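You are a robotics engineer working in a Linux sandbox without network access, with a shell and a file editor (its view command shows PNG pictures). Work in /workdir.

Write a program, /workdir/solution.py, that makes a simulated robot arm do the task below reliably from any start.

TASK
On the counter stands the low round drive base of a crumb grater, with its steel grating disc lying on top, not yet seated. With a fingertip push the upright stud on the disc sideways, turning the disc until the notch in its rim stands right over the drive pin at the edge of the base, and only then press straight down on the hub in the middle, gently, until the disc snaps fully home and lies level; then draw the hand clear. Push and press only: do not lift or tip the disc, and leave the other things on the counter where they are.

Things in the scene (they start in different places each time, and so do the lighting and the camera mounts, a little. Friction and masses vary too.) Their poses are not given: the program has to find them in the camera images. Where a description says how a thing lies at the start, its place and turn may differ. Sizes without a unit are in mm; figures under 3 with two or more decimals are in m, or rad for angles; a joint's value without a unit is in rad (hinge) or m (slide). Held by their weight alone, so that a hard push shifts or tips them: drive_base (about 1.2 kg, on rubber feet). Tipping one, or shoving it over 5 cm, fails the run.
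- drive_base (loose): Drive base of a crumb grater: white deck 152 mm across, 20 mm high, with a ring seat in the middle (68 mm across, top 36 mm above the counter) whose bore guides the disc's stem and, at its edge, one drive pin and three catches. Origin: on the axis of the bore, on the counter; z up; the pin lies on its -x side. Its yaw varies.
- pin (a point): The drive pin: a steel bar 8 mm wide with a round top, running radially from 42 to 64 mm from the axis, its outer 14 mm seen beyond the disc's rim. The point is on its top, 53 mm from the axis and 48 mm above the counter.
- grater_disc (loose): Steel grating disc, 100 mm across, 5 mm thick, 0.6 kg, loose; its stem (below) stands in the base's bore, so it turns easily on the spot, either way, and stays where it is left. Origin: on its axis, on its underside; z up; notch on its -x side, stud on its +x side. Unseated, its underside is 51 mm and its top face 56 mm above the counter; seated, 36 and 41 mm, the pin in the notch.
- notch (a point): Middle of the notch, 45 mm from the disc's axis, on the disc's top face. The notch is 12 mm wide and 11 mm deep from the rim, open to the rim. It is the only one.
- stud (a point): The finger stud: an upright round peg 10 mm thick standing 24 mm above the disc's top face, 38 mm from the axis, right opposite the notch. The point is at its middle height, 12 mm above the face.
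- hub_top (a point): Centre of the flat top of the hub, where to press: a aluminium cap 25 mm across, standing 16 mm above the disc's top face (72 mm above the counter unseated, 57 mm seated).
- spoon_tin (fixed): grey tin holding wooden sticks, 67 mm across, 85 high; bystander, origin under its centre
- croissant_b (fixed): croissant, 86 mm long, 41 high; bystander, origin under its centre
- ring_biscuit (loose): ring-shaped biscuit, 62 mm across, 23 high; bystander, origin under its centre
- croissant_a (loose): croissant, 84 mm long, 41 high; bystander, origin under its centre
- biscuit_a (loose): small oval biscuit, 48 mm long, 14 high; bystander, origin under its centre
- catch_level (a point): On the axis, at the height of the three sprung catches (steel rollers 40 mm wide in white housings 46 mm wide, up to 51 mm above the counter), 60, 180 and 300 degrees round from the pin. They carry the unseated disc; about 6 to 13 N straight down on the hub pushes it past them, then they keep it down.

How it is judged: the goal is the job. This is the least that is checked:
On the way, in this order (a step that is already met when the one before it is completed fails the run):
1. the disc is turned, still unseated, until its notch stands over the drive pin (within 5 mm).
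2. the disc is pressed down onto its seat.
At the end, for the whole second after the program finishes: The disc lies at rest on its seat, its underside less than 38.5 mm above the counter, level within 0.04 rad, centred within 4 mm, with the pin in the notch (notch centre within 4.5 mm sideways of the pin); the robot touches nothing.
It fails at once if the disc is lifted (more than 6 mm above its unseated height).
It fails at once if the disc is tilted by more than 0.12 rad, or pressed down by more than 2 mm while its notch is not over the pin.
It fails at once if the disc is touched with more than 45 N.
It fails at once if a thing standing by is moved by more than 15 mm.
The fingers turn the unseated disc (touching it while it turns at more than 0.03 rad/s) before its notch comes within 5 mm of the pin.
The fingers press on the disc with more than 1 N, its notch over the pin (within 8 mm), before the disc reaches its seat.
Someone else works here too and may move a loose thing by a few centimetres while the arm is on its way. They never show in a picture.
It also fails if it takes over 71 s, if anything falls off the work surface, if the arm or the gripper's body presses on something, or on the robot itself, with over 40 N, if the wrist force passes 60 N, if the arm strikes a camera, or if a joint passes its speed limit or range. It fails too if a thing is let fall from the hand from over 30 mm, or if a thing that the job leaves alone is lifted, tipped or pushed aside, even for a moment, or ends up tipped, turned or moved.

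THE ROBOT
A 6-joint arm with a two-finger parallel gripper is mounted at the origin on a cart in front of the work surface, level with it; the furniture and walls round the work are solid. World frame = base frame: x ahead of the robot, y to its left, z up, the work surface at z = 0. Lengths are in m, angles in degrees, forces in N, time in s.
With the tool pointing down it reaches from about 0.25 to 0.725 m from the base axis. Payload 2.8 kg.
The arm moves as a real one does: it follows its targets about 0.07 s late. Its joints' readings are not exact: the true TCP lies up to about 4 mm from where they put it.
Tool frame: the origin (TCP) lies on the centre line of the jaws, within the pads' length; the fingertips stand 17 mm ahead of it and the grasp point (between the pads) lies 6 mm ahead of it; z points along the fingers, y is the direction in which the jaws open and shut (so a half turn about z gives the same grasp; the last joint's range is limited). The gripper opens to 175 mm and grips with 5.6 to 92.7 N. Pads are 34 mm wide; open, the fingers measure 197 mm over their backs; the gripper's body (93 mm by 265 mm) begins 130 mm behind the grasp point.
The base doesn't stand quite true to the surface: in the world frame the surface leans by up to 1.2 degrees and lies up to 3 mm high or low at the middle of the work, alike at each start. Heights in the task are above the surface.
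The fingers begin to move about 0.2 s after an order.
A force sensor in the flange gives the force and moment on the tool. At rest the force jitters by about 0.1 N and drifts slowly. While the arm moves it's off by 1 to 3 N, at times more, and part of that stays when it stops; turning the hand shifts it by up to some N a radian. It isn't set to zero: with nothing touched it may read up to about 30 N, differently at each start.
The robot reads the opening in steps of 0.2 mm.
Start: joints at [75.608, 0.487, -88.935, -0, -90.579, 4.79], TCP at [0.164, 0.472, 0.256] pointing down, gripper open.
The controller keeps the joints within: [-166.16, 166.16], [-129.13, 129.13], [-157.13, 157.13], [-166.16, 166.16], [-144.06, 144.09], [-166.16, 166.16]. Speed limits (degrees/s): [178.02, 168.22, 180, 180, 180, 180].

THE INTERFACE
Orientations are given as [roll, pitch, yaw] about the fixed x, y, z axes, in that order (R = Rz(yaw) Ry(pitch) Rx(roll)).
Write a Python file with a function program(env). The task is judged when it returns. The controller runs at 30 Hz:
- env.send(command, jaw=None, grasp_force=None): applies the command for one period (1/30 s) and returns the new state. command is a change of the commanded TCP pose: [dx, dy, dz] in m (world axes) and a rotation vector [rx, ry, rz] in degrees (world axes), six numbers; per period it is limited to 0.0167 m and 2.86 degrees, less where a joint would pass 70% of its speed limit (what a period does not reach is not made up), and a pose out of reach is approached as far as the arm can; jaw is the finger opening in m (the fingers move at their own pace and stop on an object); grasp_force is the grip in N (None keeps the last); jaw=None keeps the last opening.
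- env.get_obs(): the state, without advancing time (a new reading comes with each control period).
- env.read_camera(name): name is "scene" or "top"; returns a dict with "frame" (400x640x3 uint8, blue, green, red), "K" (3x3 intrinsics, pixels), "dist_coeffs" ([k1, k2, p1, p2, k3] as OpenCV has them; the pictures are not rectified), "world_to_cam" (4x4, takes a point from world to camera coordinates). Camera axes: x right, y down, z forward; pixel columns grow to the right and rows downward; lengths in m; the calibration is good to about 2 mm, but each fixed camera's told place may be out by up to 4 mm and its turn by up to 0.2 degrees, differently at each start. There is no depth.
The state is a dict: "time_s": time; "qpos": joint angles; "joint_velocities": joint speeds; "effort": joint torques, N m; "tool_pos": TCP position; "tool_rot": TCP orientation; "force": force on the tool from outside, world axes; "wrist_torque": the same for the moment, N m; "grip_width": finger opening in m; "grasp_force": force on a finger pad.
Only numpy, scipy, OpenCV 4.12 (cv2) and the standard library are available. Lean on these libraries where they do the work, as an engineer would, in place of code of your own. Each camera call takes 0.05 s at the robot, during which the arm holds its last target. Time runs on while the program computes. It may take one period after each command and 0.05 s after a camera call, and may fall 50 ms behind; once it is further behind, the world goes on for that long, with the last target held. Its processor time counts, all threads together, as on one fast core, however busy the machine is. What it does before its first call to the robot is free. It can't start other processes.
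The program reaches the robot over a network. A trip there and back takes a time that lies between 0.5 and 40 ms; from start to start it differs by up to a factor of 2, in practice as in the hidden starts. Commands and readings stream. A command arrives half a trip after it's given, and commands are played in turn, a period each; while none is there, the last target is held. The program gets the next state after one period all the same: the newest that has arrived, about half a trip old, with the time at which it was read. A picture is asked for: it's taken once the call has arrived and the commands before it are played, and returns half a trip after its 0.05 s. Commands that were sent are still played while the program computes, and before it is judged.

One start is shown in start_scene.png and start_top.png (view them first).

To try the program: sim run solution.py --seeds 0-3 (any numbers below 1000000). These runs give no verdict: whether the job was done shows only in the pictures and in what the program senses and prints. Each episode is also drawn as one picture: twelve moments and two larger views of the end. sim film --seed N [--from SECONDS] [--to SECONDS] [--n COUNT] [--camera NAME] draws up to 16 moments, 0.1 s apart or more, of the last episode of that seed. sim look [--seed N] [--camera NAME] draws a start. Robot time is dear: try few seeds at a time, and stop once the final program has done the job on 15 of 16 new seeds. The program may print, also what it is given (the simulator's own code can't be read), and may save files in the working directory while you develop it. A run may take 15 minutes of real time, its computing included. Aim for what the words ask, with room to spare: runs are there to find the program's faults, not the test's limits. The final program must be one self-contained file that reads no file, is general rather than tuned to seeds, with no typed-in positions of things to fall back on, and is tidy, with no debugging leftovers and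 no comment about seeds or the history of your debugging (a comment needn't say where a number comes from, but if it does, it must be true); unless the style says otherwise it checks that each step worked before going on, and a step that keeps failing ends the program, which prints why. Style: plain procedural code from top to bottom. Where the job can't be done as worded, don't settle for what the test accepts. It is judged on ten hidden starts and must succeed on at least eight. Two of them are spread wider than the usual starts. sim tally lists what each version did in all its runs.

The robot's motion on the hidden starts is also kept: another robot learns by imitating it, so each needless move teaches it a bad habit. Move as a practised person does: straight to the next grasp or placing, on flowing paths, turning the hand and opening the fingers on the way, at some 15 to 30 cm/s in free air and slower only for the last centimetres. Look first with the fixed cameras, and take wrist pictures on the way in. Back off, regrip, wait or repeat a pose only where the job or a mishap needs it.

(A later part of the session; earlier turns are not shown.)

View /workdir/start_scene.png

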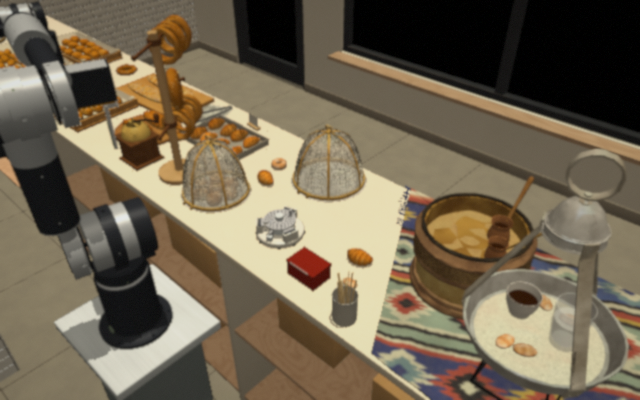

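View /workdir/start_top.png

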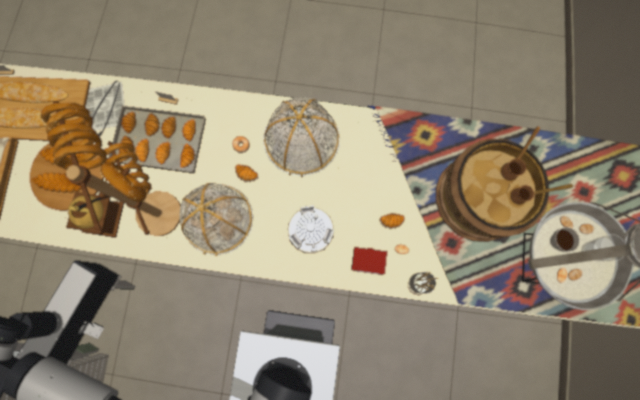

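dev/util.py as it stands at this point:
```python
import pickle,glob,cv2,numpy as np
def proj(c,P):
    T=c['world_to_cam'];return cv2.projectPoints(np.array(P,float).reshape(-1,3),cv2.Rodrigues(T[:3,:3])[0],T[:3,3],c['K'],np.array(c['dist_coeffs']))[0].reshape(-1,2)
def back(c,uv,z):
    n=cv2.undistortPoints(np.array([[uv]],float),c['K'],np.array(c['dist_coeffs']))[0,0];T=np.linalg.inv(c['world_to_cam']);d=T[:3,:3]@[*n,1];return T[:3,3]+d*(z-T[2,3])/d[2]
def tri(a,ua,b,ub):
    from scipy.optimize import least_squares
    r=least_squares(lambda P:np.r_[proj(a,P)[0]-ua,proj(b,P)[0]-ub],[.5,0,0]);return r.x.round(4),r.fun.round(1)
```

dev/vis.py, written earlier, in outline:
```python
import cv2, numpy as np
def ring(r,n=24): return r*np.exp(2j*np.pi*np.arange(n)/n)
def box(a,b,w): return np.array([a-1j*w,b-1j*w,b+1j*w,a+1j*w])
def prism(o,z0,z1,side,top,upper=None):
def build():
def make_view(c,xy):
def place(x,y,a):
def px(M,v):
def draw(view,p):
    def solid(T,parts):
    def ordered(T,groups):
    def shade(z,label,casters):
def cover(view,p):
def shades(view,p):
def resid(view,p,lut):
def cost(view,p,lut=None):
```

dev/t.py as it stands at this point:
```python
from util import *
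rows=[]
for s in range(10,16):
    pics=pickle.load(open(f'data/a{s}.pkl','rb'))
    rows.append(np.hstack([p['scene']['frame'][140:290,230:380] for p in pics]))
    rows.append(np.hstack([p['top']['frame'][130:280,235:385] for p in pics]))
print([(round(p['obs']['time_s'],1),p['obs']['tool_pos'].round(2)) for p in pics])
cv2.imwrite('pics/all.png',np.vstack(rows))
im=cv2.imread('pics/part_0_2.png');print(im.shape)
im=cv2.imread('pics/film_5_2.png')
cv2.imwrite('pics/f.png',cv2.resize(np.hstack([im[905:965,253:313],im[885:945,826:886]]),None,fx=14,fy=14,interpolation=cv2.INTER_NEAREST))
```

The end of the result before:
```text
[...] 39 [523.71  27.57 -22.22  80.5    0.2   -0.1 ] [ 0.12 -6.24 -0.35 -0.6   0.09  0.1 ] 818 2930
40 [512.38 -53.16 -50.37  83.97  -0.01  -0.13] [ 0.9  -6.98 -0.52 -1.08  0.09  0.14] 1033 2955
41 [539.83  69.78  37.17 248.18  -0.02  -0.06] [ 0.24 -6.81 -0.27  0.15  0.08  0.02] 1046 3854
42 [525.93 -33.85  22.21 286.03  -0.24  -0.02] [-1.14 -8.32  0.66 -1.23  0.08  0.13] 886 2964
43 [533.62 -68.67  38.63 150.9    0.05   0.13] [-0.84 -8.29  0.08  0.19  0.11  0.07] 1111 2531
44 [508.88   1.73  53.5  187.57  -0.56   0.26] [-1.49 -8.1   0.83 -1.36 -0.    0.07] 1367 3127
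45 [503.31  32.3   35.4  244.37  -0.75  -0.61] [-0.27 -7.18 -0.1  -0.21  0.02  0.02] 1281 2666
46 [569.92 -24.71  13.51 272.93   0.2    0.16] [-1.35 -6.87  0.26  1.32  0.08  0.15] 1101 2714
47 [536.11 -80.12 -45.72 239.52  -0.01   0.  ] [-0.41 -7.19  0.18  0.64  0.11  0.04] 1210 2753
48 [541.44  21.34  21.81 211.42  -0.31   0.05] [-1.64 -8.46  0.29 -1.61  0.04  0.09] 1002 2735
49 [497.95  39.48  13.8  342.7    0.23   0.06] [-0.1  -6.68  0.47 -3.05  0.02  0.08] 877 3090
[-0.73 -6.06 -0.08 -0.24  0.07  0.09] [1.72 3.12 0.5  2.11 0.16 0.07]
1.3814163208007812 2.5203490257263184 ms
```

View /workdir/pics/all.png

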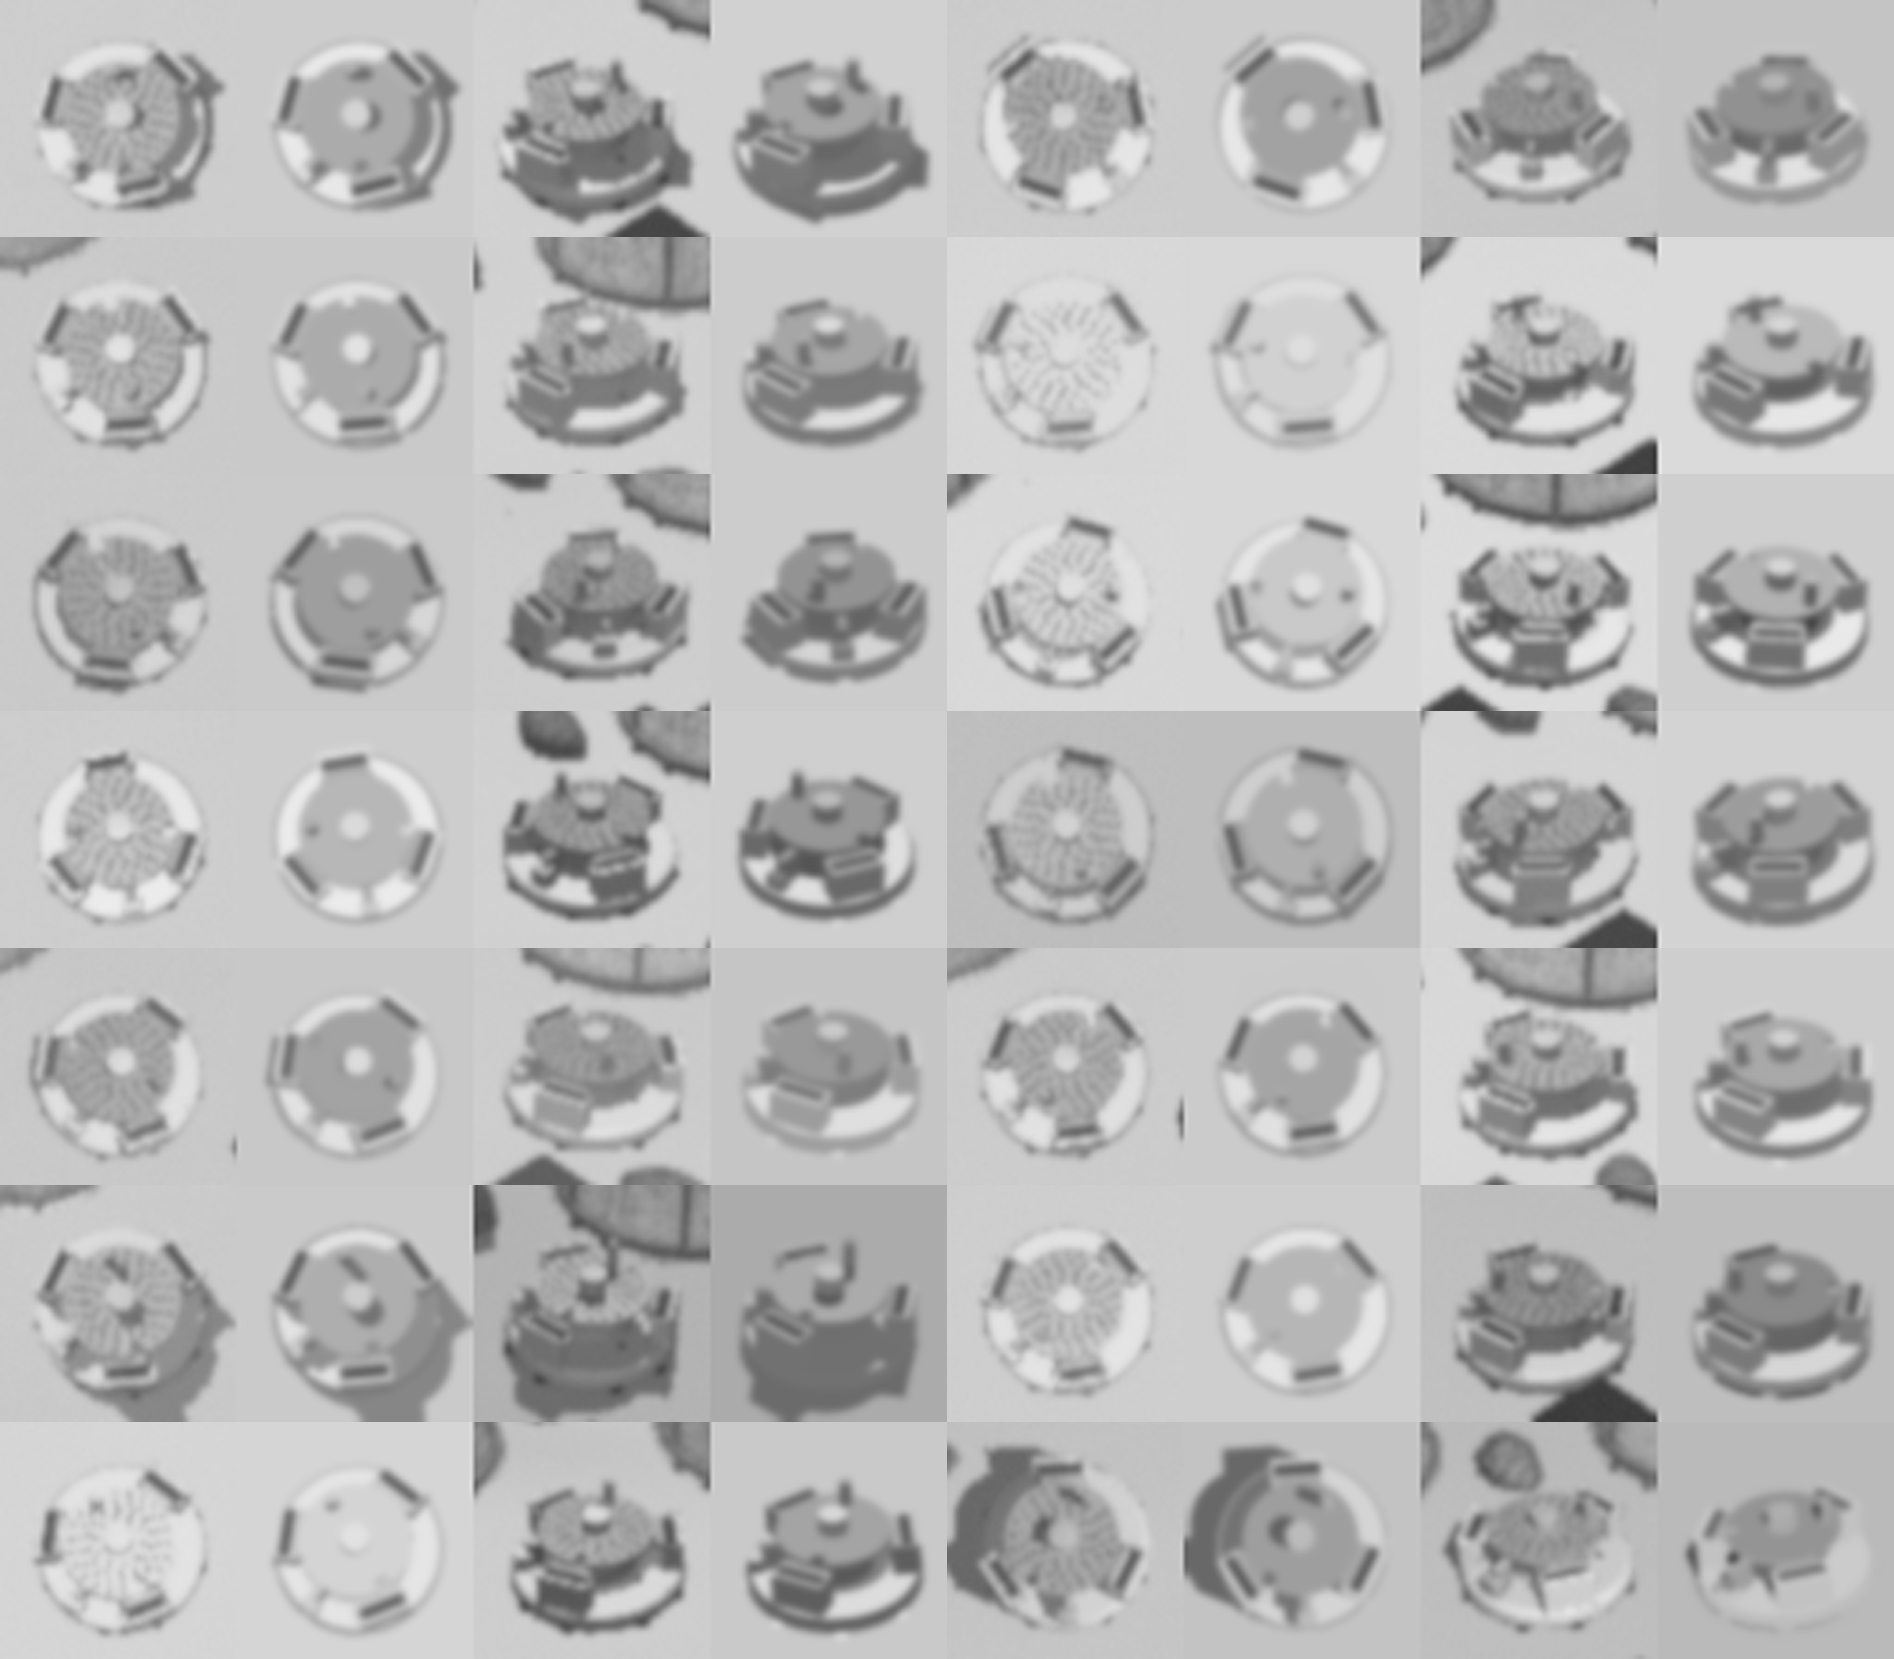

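```bash
cd /workdir; export OMP_NUM_THREADS=1 OPENBLAS_NUM_THREADS=1; cat > dev/geo.py <<'E'
from util import *
import vis
from multiprocessing import Pool
cv2.setNumThreads(1)
R=pickle.load(open('data/fit.pkl','rb'));V=[];P=[]
for p,q,t,v in R.values():V+=[t,v];P+=[p,q]
def c(a):
    g,i,p=a;vis.G.update(g);vis.build();return vis.cost(V[i],p)
def r(a):
    g,i,p=a;vis.G.update(g);vis.build();return vis.refine(V[i],p,2)
pool=Pool(4);g=dict(vis.G,fa=1)
f=lambda g:np.mean(pool.map(c,[(g,i,p) for i,p in enumerate(P)]))
for it in range(9):
    b=f(g)
    for k in g:
        if k in('fa','deck_r'):continue
        st=(1 if it<6 else .5)*(.08 if k=='blur' else 1)
        for d in(st,-st):
            h=dict(g);h[k]+=d;n=f(h)
            if n<b:g,b=h,n;break
    P=pool.map(r,[(g,i,p) for i,p in enumerate(P)]);d=np.array(P[1::2])-P[::2]
    print(b,d[:,2].mean(),d[:,2].std())
print(g);pickle.dump(g,open('data/G.pkl','wb'))
E
python3 dev/geo.py; python3 dev/fit.py | (head -10; tail -2)
cat > dev/t.py <<'E'
from util import *
S=pickle.load(open('data/set.pkl','rb'));c=S[2]['scene'];t=S[2]['top']
out=[]
for cam,(x0,y0) in((c,(170,105)),(t,(165,85))):
    im=cv2.resize(cam['frame'][y0:y0+(110 if cam is c else 190),x0:x0+210],None,fx=6,fy=6,interpolation=cv2.INTER_CUBIC)
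    for cx,cy in((.785,.045),(.475,.295)):
        for z,r in((0,.12),(.15,.085),(.18,.065),(.205,.04),(.24,.005)):
            a=np.linspace(0,6.3,40);q=(proj(cam,np.c_[cx+r*np.cos(a),cy+r*np.sin(a),z+0*a])-[x0,y0]+.5)*6
            cv2.polylines(im,[q.astype(np.int32)],False,(255,0,0))
    out.append(im)
cv2.imwrite('pics/f.png',np.vstack(out))
rows=[]
for s in range(10,16):
    p=pickle.load(open(f'data/a{s}.pkl','rb'));rows.append(cv2.absdiff(p[0]['scene']['frame'],p[-1]['scene']['frame'])[120:320,210:410]*3)
cv2.imwrite('pics/g.png',cv2.resize(np.hstack(rows),None,fx=1.5,fy=1.5))
E
python3 dev/t.py
```

View /workdir/pics/f.png

View /workdir/pics/g.png

```text
2043.936 -0.026760031912937035 0.49511266643188195
2018.2863 -0.027734561946735757 0.4757117807167867
2005.4661 -0.029337866732203562 0.455185739694094
1998.973 -0.04089342730500903 0.43656597897026705
1996.8118 0.0030562598359284887 0.42897787427169537
1994.3788 0.027997421248856427 0.4300993203506312
1990.5101 0.07154066714707165 0.4171015108853659
1988.5305 0.05753108988796814 0.4311659000283761
1987.7614 0.07181009271298029 0.4253697085533212
{'deck_r': 76, 'deck_top': 74, 'deck_z0': 8.5, 'deck_z1': 16.0, 'h0': 54, 'h1': 72.5, 'hz': 50.5, 'd0': 59, 'd1': 66, 'dw': 19.5, 'dz': 51.0, 'r0': 49.5, 'rz': 50, 'b0': 60.5, 'b1': 71, 'bw': 8, 'bz': 37.5, 'pz': 48.0, 'fr': 71, 'frad': 6, 'fz': 8.5, 'blur': 0.96, 'fa': 1}
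2 [513.47 -24.5  -47.22   3.61  -0.02  -0.51] [-4.99  4.16  1.06 -0.62  0.    0.01] 1181 2753
1 [599.35 -46.38 -55.41 190.19   0.02  -0.17] [-2.55 -0.52  0.11  0.42  0.05  0.05] 1286 2714
0 [550.75 -10.6   51.15 205.4   -0.11   0.18] [ 4.54 -3.41  0.22 -1.84  0.04  0.08] 908 2527
3 [546.59  -7.31   9.27  89.03  -0.06  -0.07] [-2.1   0.79  0.55  1.27  0.21  0.27] 952 3169
10 [593.02 -90.32 -40.17 239.21   0.12   0.15] [ 4.32  1.72 -0.05  0.69  0.05  0.15] 894 3036
11 [582.15 -37.84 -54.31  18.2   -0.64  -0.61] [-2.65 -2.81  0.39  1.29 -0.01  0.01] 1504 3266
12 [529.41  24.95 -37.01  33.31  -0.01   0.1 ] [-0.86 -6.98 -0.6  -1.81  0.13  0.09] 686 2226
13 [549.01   5.6  -27.41   8.59  -0.2   -0.01] [-1.97  0.08 -0.03 -0.82  0.36  0.15] 726 2668
14 [480.27  42.27  41.4  277.26   0.26   0.19] [ 2.11  1.52 -0.05  8.09  0.08  0.1 ] 907 1615
15 [487.73  -7.99 -52.04  84.74   0.     0.19] [ 2.59 -4.16 -0.28 -1.09  0.16  0.12] 690 2355
```

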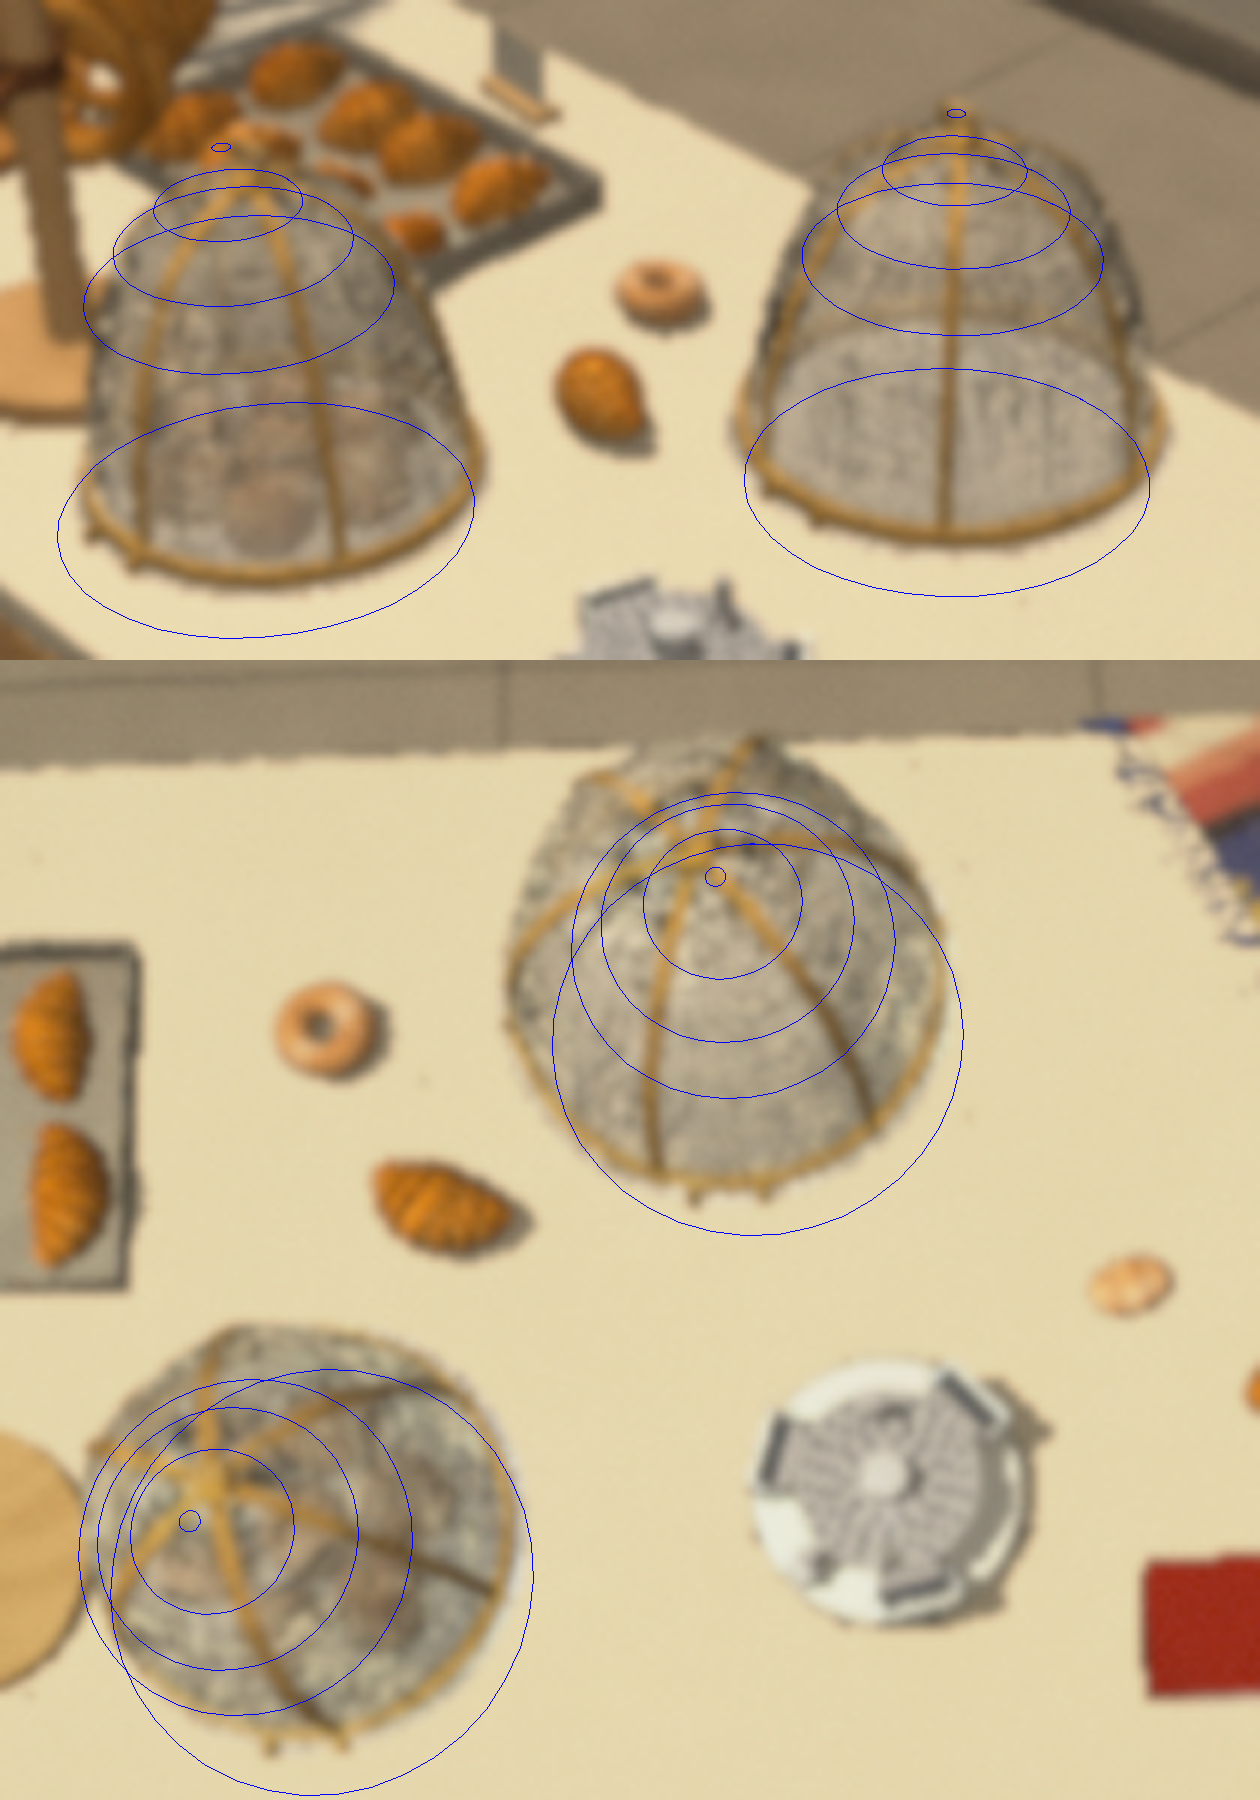

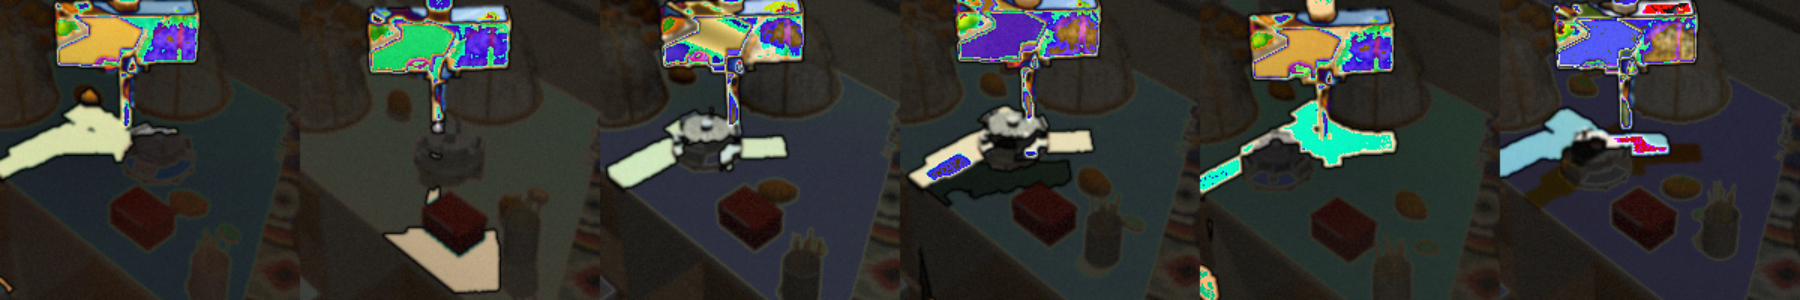

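```bash
cd /workdir; cat > solution.py <<'E'
"""Seat the grating disc of a crumb grater on its drive base.

The grater is found by fitting a drawn model of it to both fixed cameras. The shut
fingertips come down behind the stud and circle the hub, turning with the disc. The cameras
give the pin's bearing well but the axis only to a few millimetres, so a quarter turn before
the end the fingertips feel for the hub once. Then the hub is pressed home.

Points in the plane of the counter are complex numbers x + iy. Angles are in degrees.
"""
import cv2
import numpy as np
from scipy.interpolate import BPoly

cv2.setNumThreads(1)


def unit(angle):
    return np.exp(1j * np.radians(angle))


def wrap(angle):
    return (angle + 180) % 360 - 180


def along(vector, direction):
    """Part of a world vector along a level direction."""
    return vector[0] * direction.real + vector[1] * direction.imag


# ---------------------------------------------------------------- model of the grater (mm)

# Kinds of surface, each with its own brightness. A shaded kind follows its lit kind.
(COUNTER, COUNTER_SHADED, DECK, DECK_SHADED, DISC, DISC_SHADED, FOOT, DECK_SIDE, WHITE_TOP,
 WHITE_SIDE, SLIDER, STEEL_TOP, STEEL_SIDE, BLOCK_TOP, HUB_TOP, HUB_SIDE, SEAT, KINDS) = range(18)


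def ring(radius, count):
    return radius * unit(np.arange(count) * 360 / count)


def bar(inner, outer, half_width):
    return np.array([inner, outer, outer, inner]) + 1j * half_width * np.array([-1, -1, 1, 1])


def prism(outline, low, high, side, top):
    """An upright solid: its lower then upper corners, and the kinds of its side and top."""
    xy = np.tile(outline, 2)
    z = np.repeat([low, high], len(outline))
    return np.c_[xy.real, xy.imag, z, np.ones(len(z))], side, top


FEET = [prism(ring(6, 8) + at, 0, 8.5, FOOT, FOOT) for at in ring(71, 8) * unit(22.5)]
DECK_PARTS = [prism(ring(76, 36), 8.5, 16, DECK_SIDE, DECK_SIDE),
              prism(ring(74, 36), 16, 20, DECK, DECK)]
RING_SEAT = [prism(ring(34, 24), 20, 51, SEAT, SEAT)]
PIN = [prism(-bar(42, 64, 4), 20, 48, STEEL_SIDE, STEEL_TOP)]
PIN_BLOCK = [prism(-bar(60.5, 71, 8), 20, 37.5, WHITE_SIDE, BLOCK_TOP)]
CATCHES = [[prism(out * bar(54, 72.5, 23), 20, 50.5, WHITE_SIDE, WHITE_TOP),
            prism(out * bar(49.5, 59, 20), 49, 50, STEEL_TOP, STEEL_TOP),
            prism(out * bar(59, 66, 19.5), 50, 51, SLIDER, SLIDER)] for out in ring(1, 3)]
FITTINGS = [RING_SEAT, PIN, PIN_BLOCK] + CATCHES
PLATE = prism(np.r_[50 * unit(np.linspace(-173, 173, 32)), -39 + 6j, -39 - 6j],
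              51, 56, STEEL_SIDE, DISC)
HUB_AND_STUD = [[prism(ring(12.5, 16), 56, 72, HUB_SIDE, HUB_TOP)],
                [prism(ring(5, 10) + 38, 56, 80, STEEL_SIDE, STEEL_TOP)]]

# A fit: the axis, the yaws of base and disc, and the run of a shadow per unit of height.
X, Y, BASE_YAW, DISC_YAW, SHADOW_X, SHADOW_Y = range(6)
AXIS, SHADOW = [X, Y], [SHADOW_X, SHADOW_Y]
FIT_STEPS = np.array([0.8, 0.8, 1.0, 2.0, 0.04, 0.04])
SHADOW_TRIALS = [(s.real, s.imag) for s in np.r_[0, ring(0.3, 6), ring(0.65, 10), ring(1.1, 12)]]

CROP = 60       # pixels across the part of a picture that is compared
FINE = 4        # the model is drawn this many times finer
PIXEL_OF = np.kron(np.arange(CROP * CROP).reshape(CROP, CROP), np.ones((FINE, FINE), int))


def placement(fit, yaw):
    turn = unit(yaw)
    return np.array([[turn.real, -turn.imag, 0, fit[X]], [turn.imag, turn.real, 0, fit[Y]],
                     [0, 0, 1, 0], [0, 0, 0, 1]])


def corners(projection, part):
    """Image points of a prism, in sixteenths of a pixel."""
    points = part[0] @ projection.T
    return np.int32(16 * points[:, :2] / points[:, 2:])


def far_first(view, place, groups):
    to_eye = place[:2, :2].T @ (view["eye"] - place[:2, 3])
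    groups = sorted(groups, key=lambda group: group[0][0][:, :2].mean(0) @ to_eye)
    return [part for group in groups for part in group]


def draw_solids(canvas, projection, parts):
    for part in parts:
        points = corners(projection, part)
        cv2.fillConvexPoly(canvas, cv2.convexHull(points), part[1], shift=4)
        cv2.fillConvexPoly(canvas, points[len(points) // 2:], part[2], shift=4)


def draw_shadows(canvas, projection, fit, height, kind, casters):
    """Shade the level surface of this kind where the (placement, prism) pairs hide the light."""
    sx, sy = fit[SHADOW]
    flatten = projection @ np.array([[1, 0, sx, -sx * height], [0, 1, sy, -sy * height],
                                     [0, 0, 0, height], [0, 0, 0, 1]])
    shaded = np.zeros_like(canvas)
    for place, part in casters:
        cv2.fillConvexPoly(shaded, cv2.convexHull(corners(flatten @ place, part)), 1, shift=4)
    canvas += shaded & (canvas == kind)


def draw_grater(view, fit):
    """The kind of surface that each fine pixel of the view would show."""
    projection = view["projection"]
    base, disc = placement(fit, fit[BASE_YAW]), placement(fit, fit[DISC_YAW])
    over_disc = [(disc, group[0]) for group in HUB_AND_STUD]
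    over_deck = over_disc + [(disc, PLATE)] + [(base, group[0]) for group in FITTINGS]
    canvas = np.full(PIXEL_OF.shape, COUNTER, np.uint8)
    draw_shadows(canvas, projection, fit, 0, COUNTER, over_deck + [(base, DECK_PARTS[0])])
    draw_solids(canvas, projection @ base, FEET + DECK_PARTS)
    draw_shadows(canvas, projection, fit, 20, DECK, over_deck)
    draw_solids(canvas, projection @ base, far_first(view, base, FITTINGS))
    for face, kind in zip(np.split(corners(projection @ disc, PLATE), 2), PLATE[1:]):
        cv2.fillPoly(canvas, [face], kind, shift=4)
    draw_shadows(canvas, projection, fit, 56, DISC, over_disc)
    draw_solids(canvas, projection @ disc, far_first(view, disc, HUB_AND_STUD))
    return canvas


# ---------------------------------------------------------------- seeing (mm)

def cut_view(picture, axis):
    """The undistorted grey crop of a picture round the grater, with its projection."""
    to_camera = picture["world_to_cam"][:3] @ np.diag([0.001, 0.001, 0.001, 1])
    K = picture["K"].copy()
    middle = K @ to_camera @ [*axis, 35, 1]
    K[:2, 2] -= np.round(middle[:2] / middle[2]) - CROP / 2
    maps = cv2.initUndistortRectifyMap(picture["K"], np.asarray(picture["dist_coeffs"]), None, K,
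                                       (CROP, CROP), cv2.CV_32FC1)
    enlarge = np.array([[FINE, 0, (FINE - 1) / 2], [0, FINE, (FINE - 1) / 2], [0, 0, 1]])
    return {"grey": cv2.remap(grey(picture), *maps, cv2.INTER_CUBIC).clip(10),
            "projection": enlarge @ K @ to_camera,
            "eye": 1000 * np.linalg.inv(picture["world_to_cam"])[:2, 3]}


def grey(picture):
    return picture["frame"].mean(2, dtype=np.float32) + 10


def lens_blur(image):
    return cv2.GaussianBlur(image, (7, 7), 0.96)


def detail(image):
    """Local contrast, in units of the misfit to be expected of a good model."""
    level = np.log(image)
    return (level - cv2.GaussianBlur(level, (0, 0), 2.5)) / 0.03


def fit_brightness(view, fit):
    """Lookup table of the brightness of each kind of surface, by robust least squares."""
    counts = np.bincount((PIXEL_OF * KINDS + draw_grater(view, fit)).ravel(),
                         minlength=CROP * CROP * KINDS)
    shares = lens_blur(np.float32(counts).reshape(CROP, CROP, KINDS) / FINE ** 2).reshape(-1, KINDS)
    seen = view["grey"].ravel()
    weights = np.ones_like(seen)
    for _ in range(3):
        weighted = shares.T * weights
        levels = np.float32(np.linalg.solve(weighted @ shares + 0.02 * np.eye(KINDS),
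                                            weighted @ seen + 0.02 * 130))
        weights = 1 / (1 + ((shares @ levels - seen) / 12) ** 2)
    return np.pad(levels.clip(20, 300), (0, 256 - KINDS))


def residuals(view, fit, brightness):
    drawn = cv2.resize(cv2.LUT(draw_grater(view, fit), brightness), (CROP, CROP),
                       interpolation=cv2.INTER_AREA)
    return detail(lens_blur(drawn) / view["grey"]).ravel()


def misfits(view, fit, which, trials, brightness=None):
    """Robust misfit for each trial value of some of the fit's numbers."""
    costs = []
    for value in trials:
        trial = fit.copy()
        trial[which] = value
        table = fit_brightness(view, trial) if brightness is None else brightness
        costs.append(np.log1p(residuals(view, trial, table) ** 2).sum())
    return np.array(costs)


def refine(view, fit, which, rounds):
    """Improve some of the fit's numbers in place, refitting the brightnesses each round."""
    for _ in range(rounds):
        brightness = fit_brightness(view, fit)
        errors = residuals(view, fit, brightness)
        slopes = np.array([residuals(view, fit + step, brightness)
                           - residuals(view, fit - step, brightness)
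                           for step in np.diag(FIT_STEPS)[which]]) / 2
        weighted = slopes / (1 + errors ** 2)
        change = np.linalg.solve(weighted @ slopes.T + 0.3 * np.eye(len(which)), weighted @ errors)
        fit[which] -= FIT_STEPS[which] * np.clip(1.4 * change, -3, 3)


def spot_catches(picture):
    """Rough x, y and yaw (to a third of a turn) from the catches' three dark sliders."""
    x, y = np.meshgrid(np.arange(300.0, 780, 3), np.arange(-360.0, 300, 3))
    pose = picture["world_to_cam"]
    pixels = cv2.projectPoints(np.c_[x.ravel(), y.ravel(), np.full(x.size, 51)] / 1000,
                               cv2.Rodrigues(pose[:3, :3])[0], pose[:3, 3], picture["K"],
                               np.asarray(picture["dist_coeffs"]))[0]
    plan = cv2.remap(picture["frame"], np.float32(pixels).reshape(*x.shape, 2), None,
                     cv2.INTER_LINEAR)
    thin_dark = cv2.morphologyEx(np.log(np.float32(plan.max(2)) + 30), cv2.MORPH_BLACKHAT,
                                 cv2.getStructuringElement(cv2.MORPH_ELLIPSE, (7, 7)))
    span = np.arange(-84, 85, 3)
    responses = []
    for yaw in range(0, 360, 4):
        local = (span + 1j * span[:, None]) * unit(-yaw)
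        across = (local.real - 62.5) / 5
        ridge = (1 - across ** 2) * np.exp(-across ** 2 / 2 - (local.imag / 18) ** 4)
        responses.append(cv2.filter2D(thin_dark, -1, np.float32(ridge)))
    score = np.reshape(responses, (3, -1, *x.shape)).clip(0).prod(0)
    turn, row, column = np.unravel_index(score.argmax(), score.shape)
    return x[row, column], y[row, column], 4.0 * turn


def find_grater(env):
    """Fit the model to both cameras; None if they do not agree."""
    top_picture, scene_picture = env.read_camera("top"), env.read_camera("scene")

    top_fit = np.array([*spot_catches(top_picture), 0, 0, 0])
    top = cut_view(top_picture, top_fit[AXIS])
    top_fit[SHADOW] = SHADOW_TRIALS[misfits(top, top_fit, SHADOW, SHADOW_TRIALS).argmin()]
    refine(top, top_fit, [*AXIS, BASE_YAW, *SHADOW], 3)

    # Each camera's told pose is a little out, so each has a fit of its own.
    scene_fit = top_fit.copy()
    scene = cut_view(scene_picture, top_fit[AXIS])
    axes = [top_fit[AXIS] + (d.real, d.imag) for d in np.r_[0, ring(5, 6), ring(10, 12)]]
    scene_fit[AXIS] = axes[misfits(scene, scene_fit, AXIS, axes).argmin()]
    refine(scene, scene_fit, AXIS, 3)
    shadows = [top_fit[SHADOW]] + SHADOW_TRIALS
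    scene_fit[SHADOW] = shadows[misfits(scene, scene_fit, SHADOW, shadows).argmin()]
    refine(scene, scene_fit, AXIS + SHADOW, 3)

    # Which gap between the catches holds the pin, and where does the stud stand?
    both = [(top, top_fit), (scene, scene_fit)]
    yaws = top_fit[BASE_YAW] + np.array([0, 120, 240])
    costs = sum(misfits(view, fit, BASE_YAW, yaws) for view, fit in both)
    top_fit[BASE_YAW] = scene_fit[BASE_YAW] = yaws[costs.argmin()]
    yaws = np.arange(0, 360, 8)
    costs = sum(misfits(view, fit, DISC_YAW, yaws, fit_brightness(view, fit)) for view, fit in both)
    top_fit[DISC_YAW] = scene_fit[DISC_YAW] = yaws[costs.argmin()]
    for view, fit in both:
        refine(view, fit, [*AXIS, BASE_YAW, DISC_YAW, *SHADOW], 4)

    apart = np.abs(top_fit - scene_fit)
    if apart[AXIS].max() > 20 or apart[BASE_YAW] > 2.5 or apart[DISC_YAW] > 15:
        return None
    fit = 0.6 * top_fit + 0.4 * scene_fit
    return {"axis": complex(*fit[AXIS]) / 1000, "base_yaw": wrap(fit[BASE_YAW]),
            "disc_yaw": wrap(fit[DISC_YAW]), "picture": scene_picture, "fit": scene_fit}


def edge_directions(picture):
    """Edges by their direction alone, which the arm's shadow changes little."""
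    level = np.log(grey(picture))
    slope = cv2.Sobel(level, -1, 1, 0) + 1j * cv2.Sobel(level, -1, 0, 1)
    doubled = slope ** 2 / (np.abs(slope) ** 2 + 0.01)
    return np.float32(np.dstack([doubled.real, doubled.imag]))


def has_moved(grater, picture):
    """Whether the grater has left the place where it was found in the scene camera."""
    middle = picture["K"] @ picture["world_to_cam"][:3] @ [*grater["fit"][AXIS] / 1000, 0.03, 1]
    u, v = np.int32(middle[:2] / middle[2])
    before = edge_directions(grater["picture"])[v - 18:v + 19, u - 24:u + 25]
    now = edge_directions(picture)[v - 43:v + 44, u - 49:u + 50]
    best = cv2.minMaxLoc(cv2.matchTemplate(now, before, cv2.TM_CCORR_NORMED))[3]
    return np.abs(np.subtract(best, 25)).max() > 1


# ---------------------------------------------------------------- moving (m)

RATE = 30
FREE_SPEED = 0.28
YAW_SPEED = 75
YAW_LIMIT = 158                 # of the hand about the arm's bearing, set by the last joint

TIP = 0.017                     # fingertips below the TCP
HALF_WIDTH = 0.017              # of the shut fingertips, along the tool's x
HALF_THICKNESS = 0.0112         # and along its y
HUB_RADIUS, STUD_RADIUS, STUD_ORBIT = 0.0125, 0.005, 0.038
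HUB_Z, SEAT_TRAVEL = 0.072 + TIP, 0.015
PUSH_Z = 0.0635 + TIP           # fingertips between the disc's face and the hub's top
HOVER_Z = 0.102 + TIP           # fingertips clear above the stud
ORBIT = 0.040                   # of the TCP round the axis
# With the hand's edge facing the axis, the stud runs this far ahead of the TCP.
STUD_LEAD = np.degrees(np.arcsin((HALF_THICKNESS + STUD_RADIUS) / STUD_ORBIT))
LANDING_GAP = 22                # further behind the stud where the fingers come down


def pose_at(point, z, yaw):
    return np.array([point.real, point.imag, z, yaw])


def step(env, target, pose):
    """Send the shut, downward hand to pose = (x, y, z, yaw); target tracks what was sent."""
    change = pose - target
    target[:] = pose
    return env.send([*change[:3], 0, 0, change[3]], jaw=0.0, grasp_force=30)


def resting_force(env, target, periods=4):
    return np.mean([step(env, target, target)["force"] for _ in range(periods)][1:], axis=0)


def curve(*poses):
    """Bezier curve from the first pose to the last, drawn towards those between."""
    return BPoly(np.array(poses)[:, None], [0, 1])(np.linspace(0, 1, 100))


def arc(axis, bearings, yaws):
    points = axis + ORBIT * unit(np.linspace(*bearings, 100))
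    return np.c_[points.real, points.imag, np.full(100, PUSH_Z), np.linspace(*yaws, 100)]


def timed(path, speed, ramp):
    """One pose a period along the path, easing in and out over ramp seconds."""
    legs = np.diff(path, axis=0)
    clock = np.r_[0, np.cumsum(np.maximum(np.linalg.norm(legs[:, :3], axis=1) / speed,
                                          np.abs(legs[:, 3]) / YAW_SPEED))]
    count = int(np.ceil((clock[-1] + ramp) * RATE))
    times = (np.arange(count) + 0.5) / RATE
    pace = np.sin(np.pi / 2 * np.minimum(np.minimum(times, times[::-1]) / ramp, 1)) ** 2
    progress = np.cumsum(pace) / pace.sum() * clock[-1]
    return np.column_stack([np.interp(progress, clock, column) for column in path.T])


def follow(env, target, path, speed, ramp=0.3, rest=None, limit=None):
    """Follow the path; False if it stopped because the force left rest by more than limit."""
    for pose in timed(path, speed, ramp):
        force = step(env, target, pose)["force"]
        if limit is not None and np.linalg.norm(force - rest) > limit:
            return False
    return True


def swing(env, target, *poses):
    """A free move along a curve, the hand turning evenly on the way."""
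    path = curve(target, *poses)
    length = np.r_[0, np.cumsum(np.linalg.norm(np.diff(path[:, :3], axis=0), axis=1))]
    path[:, 3] = np.interp(length, [0, length[-1]], path[[0, -1], 3])
    follow(env, target, path, FREE_SPEED, ramp=0.6)


# ---------------------------------------------------------------- the job

def plan_turn(grater, hand_yaw):
    """The shortest turn the wrist allows: its sense, and the TCP's bearing from the axis and
    the hand's yaw at landing, at the touch on the hub and at the end."""
    arm = np.angle(grater["axis"], deg=True)
    plans = []
    for sense in (1, -1):
        turn = sense * (grater["base_yaw"] - grater["disc_yaw"]) % 360
        end = grater["base_yaw"] - sense * STUD_LEAD
        bearings = end - sense * np.array([max(turn + LANDING_GAP, 90), 90, 0])
        for half_turns in range(-2, 3):
            square = bearings + 180 * half_turns
            yaws = np.clip(square, arm + 4 - YAW_LIMIT, arm + 4 + YAW_LIMIT)
            if abs(yaws[0] - square[0]) < 35 and np.array_equal(yaws[1:], square[1:]):
                effort = turn + abs(yaws[0] - square[0]) / 2 + abs(yaws[0] - hand_yaw) / 10
                plans.append((effort, sense, bearings, yaws))
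    return min(plans, key=lambda plan: plan[0])[1:]


def feel_hub(env, target, axis, bearing, sense):
    """Slide inward, just off the stud, to a light touch on the hub. Returns the axis put
    right in that direction, or None if the hub is not where it was seen."""
    outward = unit(bearing)
    ease_off = complex(*target[:2]) - outward * (0.002 + 0.002j * sense)
    follow(env, target, curve(target, pose_at(ease_off, *target[2:])), 0.03, ramp=0.1)
    forces = []
    while along(target, outward) - (axis / outward).real > HUB_RADIUS + HALF_WIDTH - 0.012:
        state = step(env, target, target - pose_at(outward * 0.009 / RATE, 0, 0))
        forces.append(along(state["force"], outward))
        if len(forces) > 4 and forces[-1] - np.median(forces) > 1.6:
            reach = along(state["tool_pos"], outward) - (axis / outward).real
            return axis + outward * (reach - HUB_RADIUS - HALF_WIDTH)
    return None


def turn_disc(env, target, grater):
    """Push the stud round until the notch is over the pin, and end above the hub.
    Returns what went wrong, or None."""
    axis = grater["axis"]
    sense, bearings, yaws = plan_turn(grater, target[3])
    landing = axis + ORBIT * unit(bearings[0])

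    # Come in from the robot's side of the counter, away from the tall things on it.
    swing(env, target, pose_at(0.27 * unit(18), 0.25, yaws[0]),
          pose_at(0.9 * landing, 0.19, yaws[0]), pose_at(landing, HOVER_Z, yaws[0]))
    if has_moved(grater, env.read_camera("scene")):
        return "the grater was moved"
    rest = resting_force(env, target)
    if not follow(env, target, curve(target, pose_at(landing, PUSH_Z, yaws[0])), 0.06,
                  rest=rest, limit=4):
        return "the fingers met something on the way down"

    if bearings[0] != bearings[1]:
        if not follow(env, target, arc(axis, bearings[:2], yaws[:2]), 0.05, rest=rest, limit=7):
            return "the disc did not turn freely"
    axis = feel_hub(env, target, axis, bearings[1], sense)
    if axis is None:
        return "the hub was not felt where it was seen"

    # The last quarter turn spirals out from the hub.
    path = arc(axis, bearings[1:], yaws[1:])
    path += np.outer(np.linspace(1, 0, len(path)) ** 6, target - path[0])
    if not follow(env, target, path, 0.045, ramp=0.4, rest=rest, limit=8):
        return "the disc did not turn freely"
    resting_force(env, target)

    off_stud = complex(*target[:2]) - 0.008j * sense * unit(bearings[2])
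    follow(env, target, curve(target, pose_at(off_stud, PUSH_Z, yaws[2]),
                              pose_at(off_stud, HOVER_Z, yaws[2]),
                              pose_at(off_stud, HOVER_Z + 0.01, yaws[2]),
                              pose_at(axis, HOVER_Z, yaws[2])), 0.15)
    picture = env.read_camera("scene")
    if has_moved(grater, picture):
        return "the grater shifted during the turn"
    return None


def press_home(env, target):
    """Press straight down on the hub until the disc is on its seat.
    Returns what went wrong, or None."""
    rest = resting_force(env, target)[2]
    touch_z = None
    speed = 0
    while target[2] > HUB_Z - SEAT_TRAVEL - 0.014:
        speed = min(speed + 0.01, np.clip(5 * (target[2] - HUB_Z - 0.004), 0.014, 0.08))
        state = step(env, target, target - [0, 0, speed / RATE, 0])
        z, force = state["tool_pos"][2], state["force"][2] - rest
        if touch_z is None and force > 3 and z < HUB_Z + 0.009:
            touch_z = z
        if touch_z is not None and touch_z - z > SEAT_TRAVEL - 0.002 and force > 5:
            return None
        if force > 22:
            return "the disc stopped short of its seat"
    return "the seat was not felt"


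def program(env):
    state = env.get_obs()
    target = np.r_[state["tool_pos"], state["tool_rot"][2]]

    for _ in range(3):
        grater = find_grater(env)
        if grater is None:
            trouble = "the cameras do not agree on the grater"
            continue
        trouble = turn_disc(env, target, grater)
        if trouble is None:
            break
        print("Drawing back:", trouble)
        above = np.r_[target[:2], 0.23, target[3]]
        swing(env, target, above, above, pose_at(0.34 * unit(42), 0.25, target[3]))
    else:
        print("Stopped, the disc is not lined up:", trouble)
        return

    trouble = press_home(env, target)
    follow(env, target, curve(target, np.r_[target[:2], HOVER_Z + 0.04, target[3]]), 0.2)
    print("The disc is seated." if trouble is None else f"Stopped: {trouble}")
E
cat > dev/off.py <<'E'
import sys;sys.path.insert(0,'.')
from util import *
import solution as s,time
S=pickle.load(open('data/set.pkl','rb'));R=pickle.load(open('data/fit.pkl','rb'))
class E:
    def read_camera(self,n):return self.d[n]
om=s.misfits;rec=[]
def m(*a):
    c=om(*a);rec.append(c);return c
s.misfits=m
for k,d in S.items():
    e=E();e.d=d;rec.clear();t=time.process_time();g=s.find_grater(e);t=time.process_time()-t
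    pin=np.sort(rec[3]+rec[4]);st=rec[5]+rec[6];i=st.argmin();o=np.roll(st,-i)[3:-2].min()
    if g is None:print(k,'NONE');continue
    p=.6*R[k][0]+.4*R[k][1]
    print(k,'%.2fs dxy %.1f dyaw %.2f dstud %.1f pin margin %.0f stud margin %.0f turn %.0f'%(t,abs(g['axis']*1000-complex(*p[:2])),s.wrap(g['base_yaw']-p[2]),s.wrap(g['disc_yaw']-p[3]),pin[1]-pin[0],o-st[i],s.wrap(g['base_yaw']-g['disc_yaw'])),s.plan_turn(g,71)[2].round())
    if 10<=k<16:print([int(s.has_moved(g,p['scene'])) for p in pickle.load(open(f'data/a{k}.pkl','rb'))])
print(tri(S[2]['scene'],(140,50),S[2]['top'],(107,263)))
E
OMP_NUM_THREADS=1 OPENBLAS_NUM_THREADS=1 python3 dev/off.py
```

```text
2 1.47s dxy 0.1 dyaw -0.17 dstud 0.3 pin margin 452 stud margin 288 turn -51 [ 68.  68. -22.]
1 1.19s dxy 0.2 dyaw -0.04 dstud -0.3 pin margin 363 stud margin 148 turn 115 [-37.   9.  99.]
0 1.05s dxy 0.1 dyaw -0.06 dstud 0.4 pin margin 560 stud margin 95 turn -154 [  72.  -14. -104.]
3 0.77s dxy 0.0 dyaw -0.15 dstud 0.0 pin margin 438 stud margin 173 turn -80 [137. 125.  35.]
10 0.87s dxy 286.0 dyaw 100.10 dstud -62.4 pin margin 27 stud margin 66 turn -117 [ 44.  -5. -95.]
[0, 0, 0, 0, 0, 0, 0, 0, 0, 0, 0, 0]
11 0.89s dxy 0.0 dyaw 0.07 dstud -0.4 pin margin 327 stud margin 215 turn -72 [ 66.  61. -29.]
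[0, 0, 0, 0, 0, 0, 0, 0, 0, 0, 0, 0]
12 0.94s dxy 0.4 dyaw 0.05 dstud -0.4 pin margin 303 stud margin 127 turn -69 [ 79.  78. -12.]
[0, 0, 0, 0, 0, 0, 0, 0, 0, 0, 0, 0]
13 0.95s dxy 0.0 dyaw -0.02 dstud 0.1 pin margin 394 stud margin 256 turn -36 [88. 88. -2.]
[0, 0, 0, 0, 0, 0, 0, 0, 0, 0, 0, 0]
14 0.99s dxy 0.1 dyaw 0.14 dstud 2.4 pin margin 436 stud margin 42 turn 119 [-124.  -74.   16.]
[0, 0, 0, 0, 0, 0, 0, 0, 0, 0, 0, 0]
15 0.98s dxy 0.1 dyaw -0.08 dstud -0.4 pin margin 330 stud margin 86 turn -136 [131.  63. -27.]
[0, 0, 0, 0, 0, 0, 0, 0, 0, 0, 0, 0]
16 0.96s dxy 0.2 dyaw 0.27 dstud 0.1 pin margin 299 stud margin 131 turn 77 [ 38.  47. 137.]
17 0.95s dxy 0.1 dyaw -0.12 dstud -0.3 pin margin 267 stud margin 199 turn 147 [-30.  49. 139.]
18 0.96s dxy 0.1 dyaw -0.13 dstud 0.0 pin margin 429 stud margin 116 turn 157 [-73.  17. 107.]
19 0.96s dxy 0.1 dyaw 0.06 dstud -0.4 pin margin 399 stud margin 66 turn 172 [-90.  14. 104.]
20 0.94s dxy 0.3 dyaw -0.14 dstud -0.2 pin margin 433 stud margin 240 turn 42 [ 67.  67. 157.]
21 0.93s dxy 0.5 dyaw -0.11 dstud -0.2 pin margin 337 stud margin 167 turn -67 [ 68.  68. -22.]
22 0.93s dxy 0.2 dyaw -0.21 dstud -0.1 pin margin 259 stud margin 105 turn 83 [-113.  -98.   -8.]
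23 1.04s dxy 0.1 dyaw 0.12 dstud 0.2 pin margin 452 stud margin 145 turn -98 [101.  70. -20.]
24 0.99s dxy 0.3 dyaw 0.04 dstud 0.9 pin margin 255 stud margin 160 turn -60 [116. 116.  26.]
25 0.89s dxy 0.1 dyaw 0.12 dstud 0.2 pin margin 211 stud margin 220 turn 96 [ 22.  50. 140.]
26 0.89s dxy 0.3 dyaw -0.16 dstud -4.7 pin margin 354 stud margin 67 turn -82 [153. 139.  49.]
27 0.92s dxy 0.0 dyaw 0.01 dstud -0.2 pin margin 305 stud margin 212 turn -93 [120.  95.   5.]
28 0.93s dxy 0.1 dyaw 0.02 dstud 0.0 pin margin 285 stud margin 179 turn 49 [ 11.  11. 101.]
29 0.92s dxy 0.3 dyaw 0.07 dstud -0.6 pin margin 365 stud margin 90 turn -143 [163.  88.  -2.]
30 0.93s dxy 0.2 dyaw 0.03 dstud 1.1 pin margin 388 stud margin 192 turn -67 [126. 126.  36.]
31 0.94s dxy 0.3 dyaw -0.08 dstud -0.3 pin margin 368 stud margin 133 turn -87 [131. 112.  22.]
32 0.93s dxy 0.2 dyaw 0.09 dstud 0.1 pin margin 330 stud margin 212 turn 130 [-18.  44. 134.]
33 0.96s dxy 0.0 dyaw 0.01 dstud 0.1 pin margin 262 stud margin 105 turn 168 [-63.  36. 126.]
34 0.93s dxy 0.1 dyaw -0.02 dstud 0.0 pin margin 338 stud margin 169 turn 64 [-98. -98.  -8.]
35 0.88s dxy 0.0 dyaw 0.02 dstud -0.8 pin margin 539 stud margin 187 turn 61 [-64. -64.  26.]
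36 0.95s dxy 0.2 dyaw -0.03 dstud 0.1 pin margin 323 stud margin 135 turn 70 [ 51.  53. 143.]
37 0.95s dxy 0.1 dyaw -0.02 dstud -0.4 pin margin 312 stud margin 109 turn -55 [138. 138.  48.]
38 0.96s dxy 0.1 dyaw -0.09 dstud -1.2 pin margin 343 stud margin 138 turn -178 [  60.  -49. -139.]
39 0.86s dxy 0.2 dyaw 0.06 dstud 1.0 pin margin 397 stud margin 126 turn -103 [129.  93.   3.]
40 0.85s dxy 0.1 dyaw 0.02 dstud 0.5 pin margin 409 stud margin 92 turn -134 [131.  65. -25.]
41 0.86s dxy 0.0 dyaw -0.00 dstud -0.1 pin margin 384 stud margin 116 turn 148 [-147.  -78.   12.]
42 0.98s dxy 0.0 dyaw -0.00 dstud -0.0 pin margin 377 stud margin 133 turn 97 [-121.  -93.   -3.]
43 0.92s dxy 0.0 dyaw 0.11 dstud 0.5 pin margin 416 stud margin 87 turn -113 [  19.  -26. -116.]
44 0.67s dxy 0.1 dyaw -0.02 dstud -0.5 pin margin 537 stud margin 148 turn -133 [  54.  -11. -101.]
45 0.72s dxy 0.1 dyaw -0.10 dstud -0.6 pin margin 302 stud margin 231 turn 152 [-151.  -80.   10.]
46 0.77s dxy 0.0 dyaw 0.01 dstud -0.6 pin margin 358 stud margin 121 turn 101 [-134. -101.  -11.]
47 0.97s dxy 0.0 dyaw 0.10 dstud -0.4 pin margin 323 stud margin 104 turn 75 [ 12.  19. 109.]
48 0.94s dxy 0.1 dyaw -0.06 dstud -0.2 pin margin 361 stud margin 124 turn 171 [  78.  -43. -133.]
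49 0.93s dxy 0.1 dyaw -0.05 dstud -0.6 pin margin 370 stud margin 115 turn 33 [-101. -101.  -11.]
(array([0.3642, 0.4115, 0.4967]), array([ 1.7,  0.1, -0.7,  1.1]))
```

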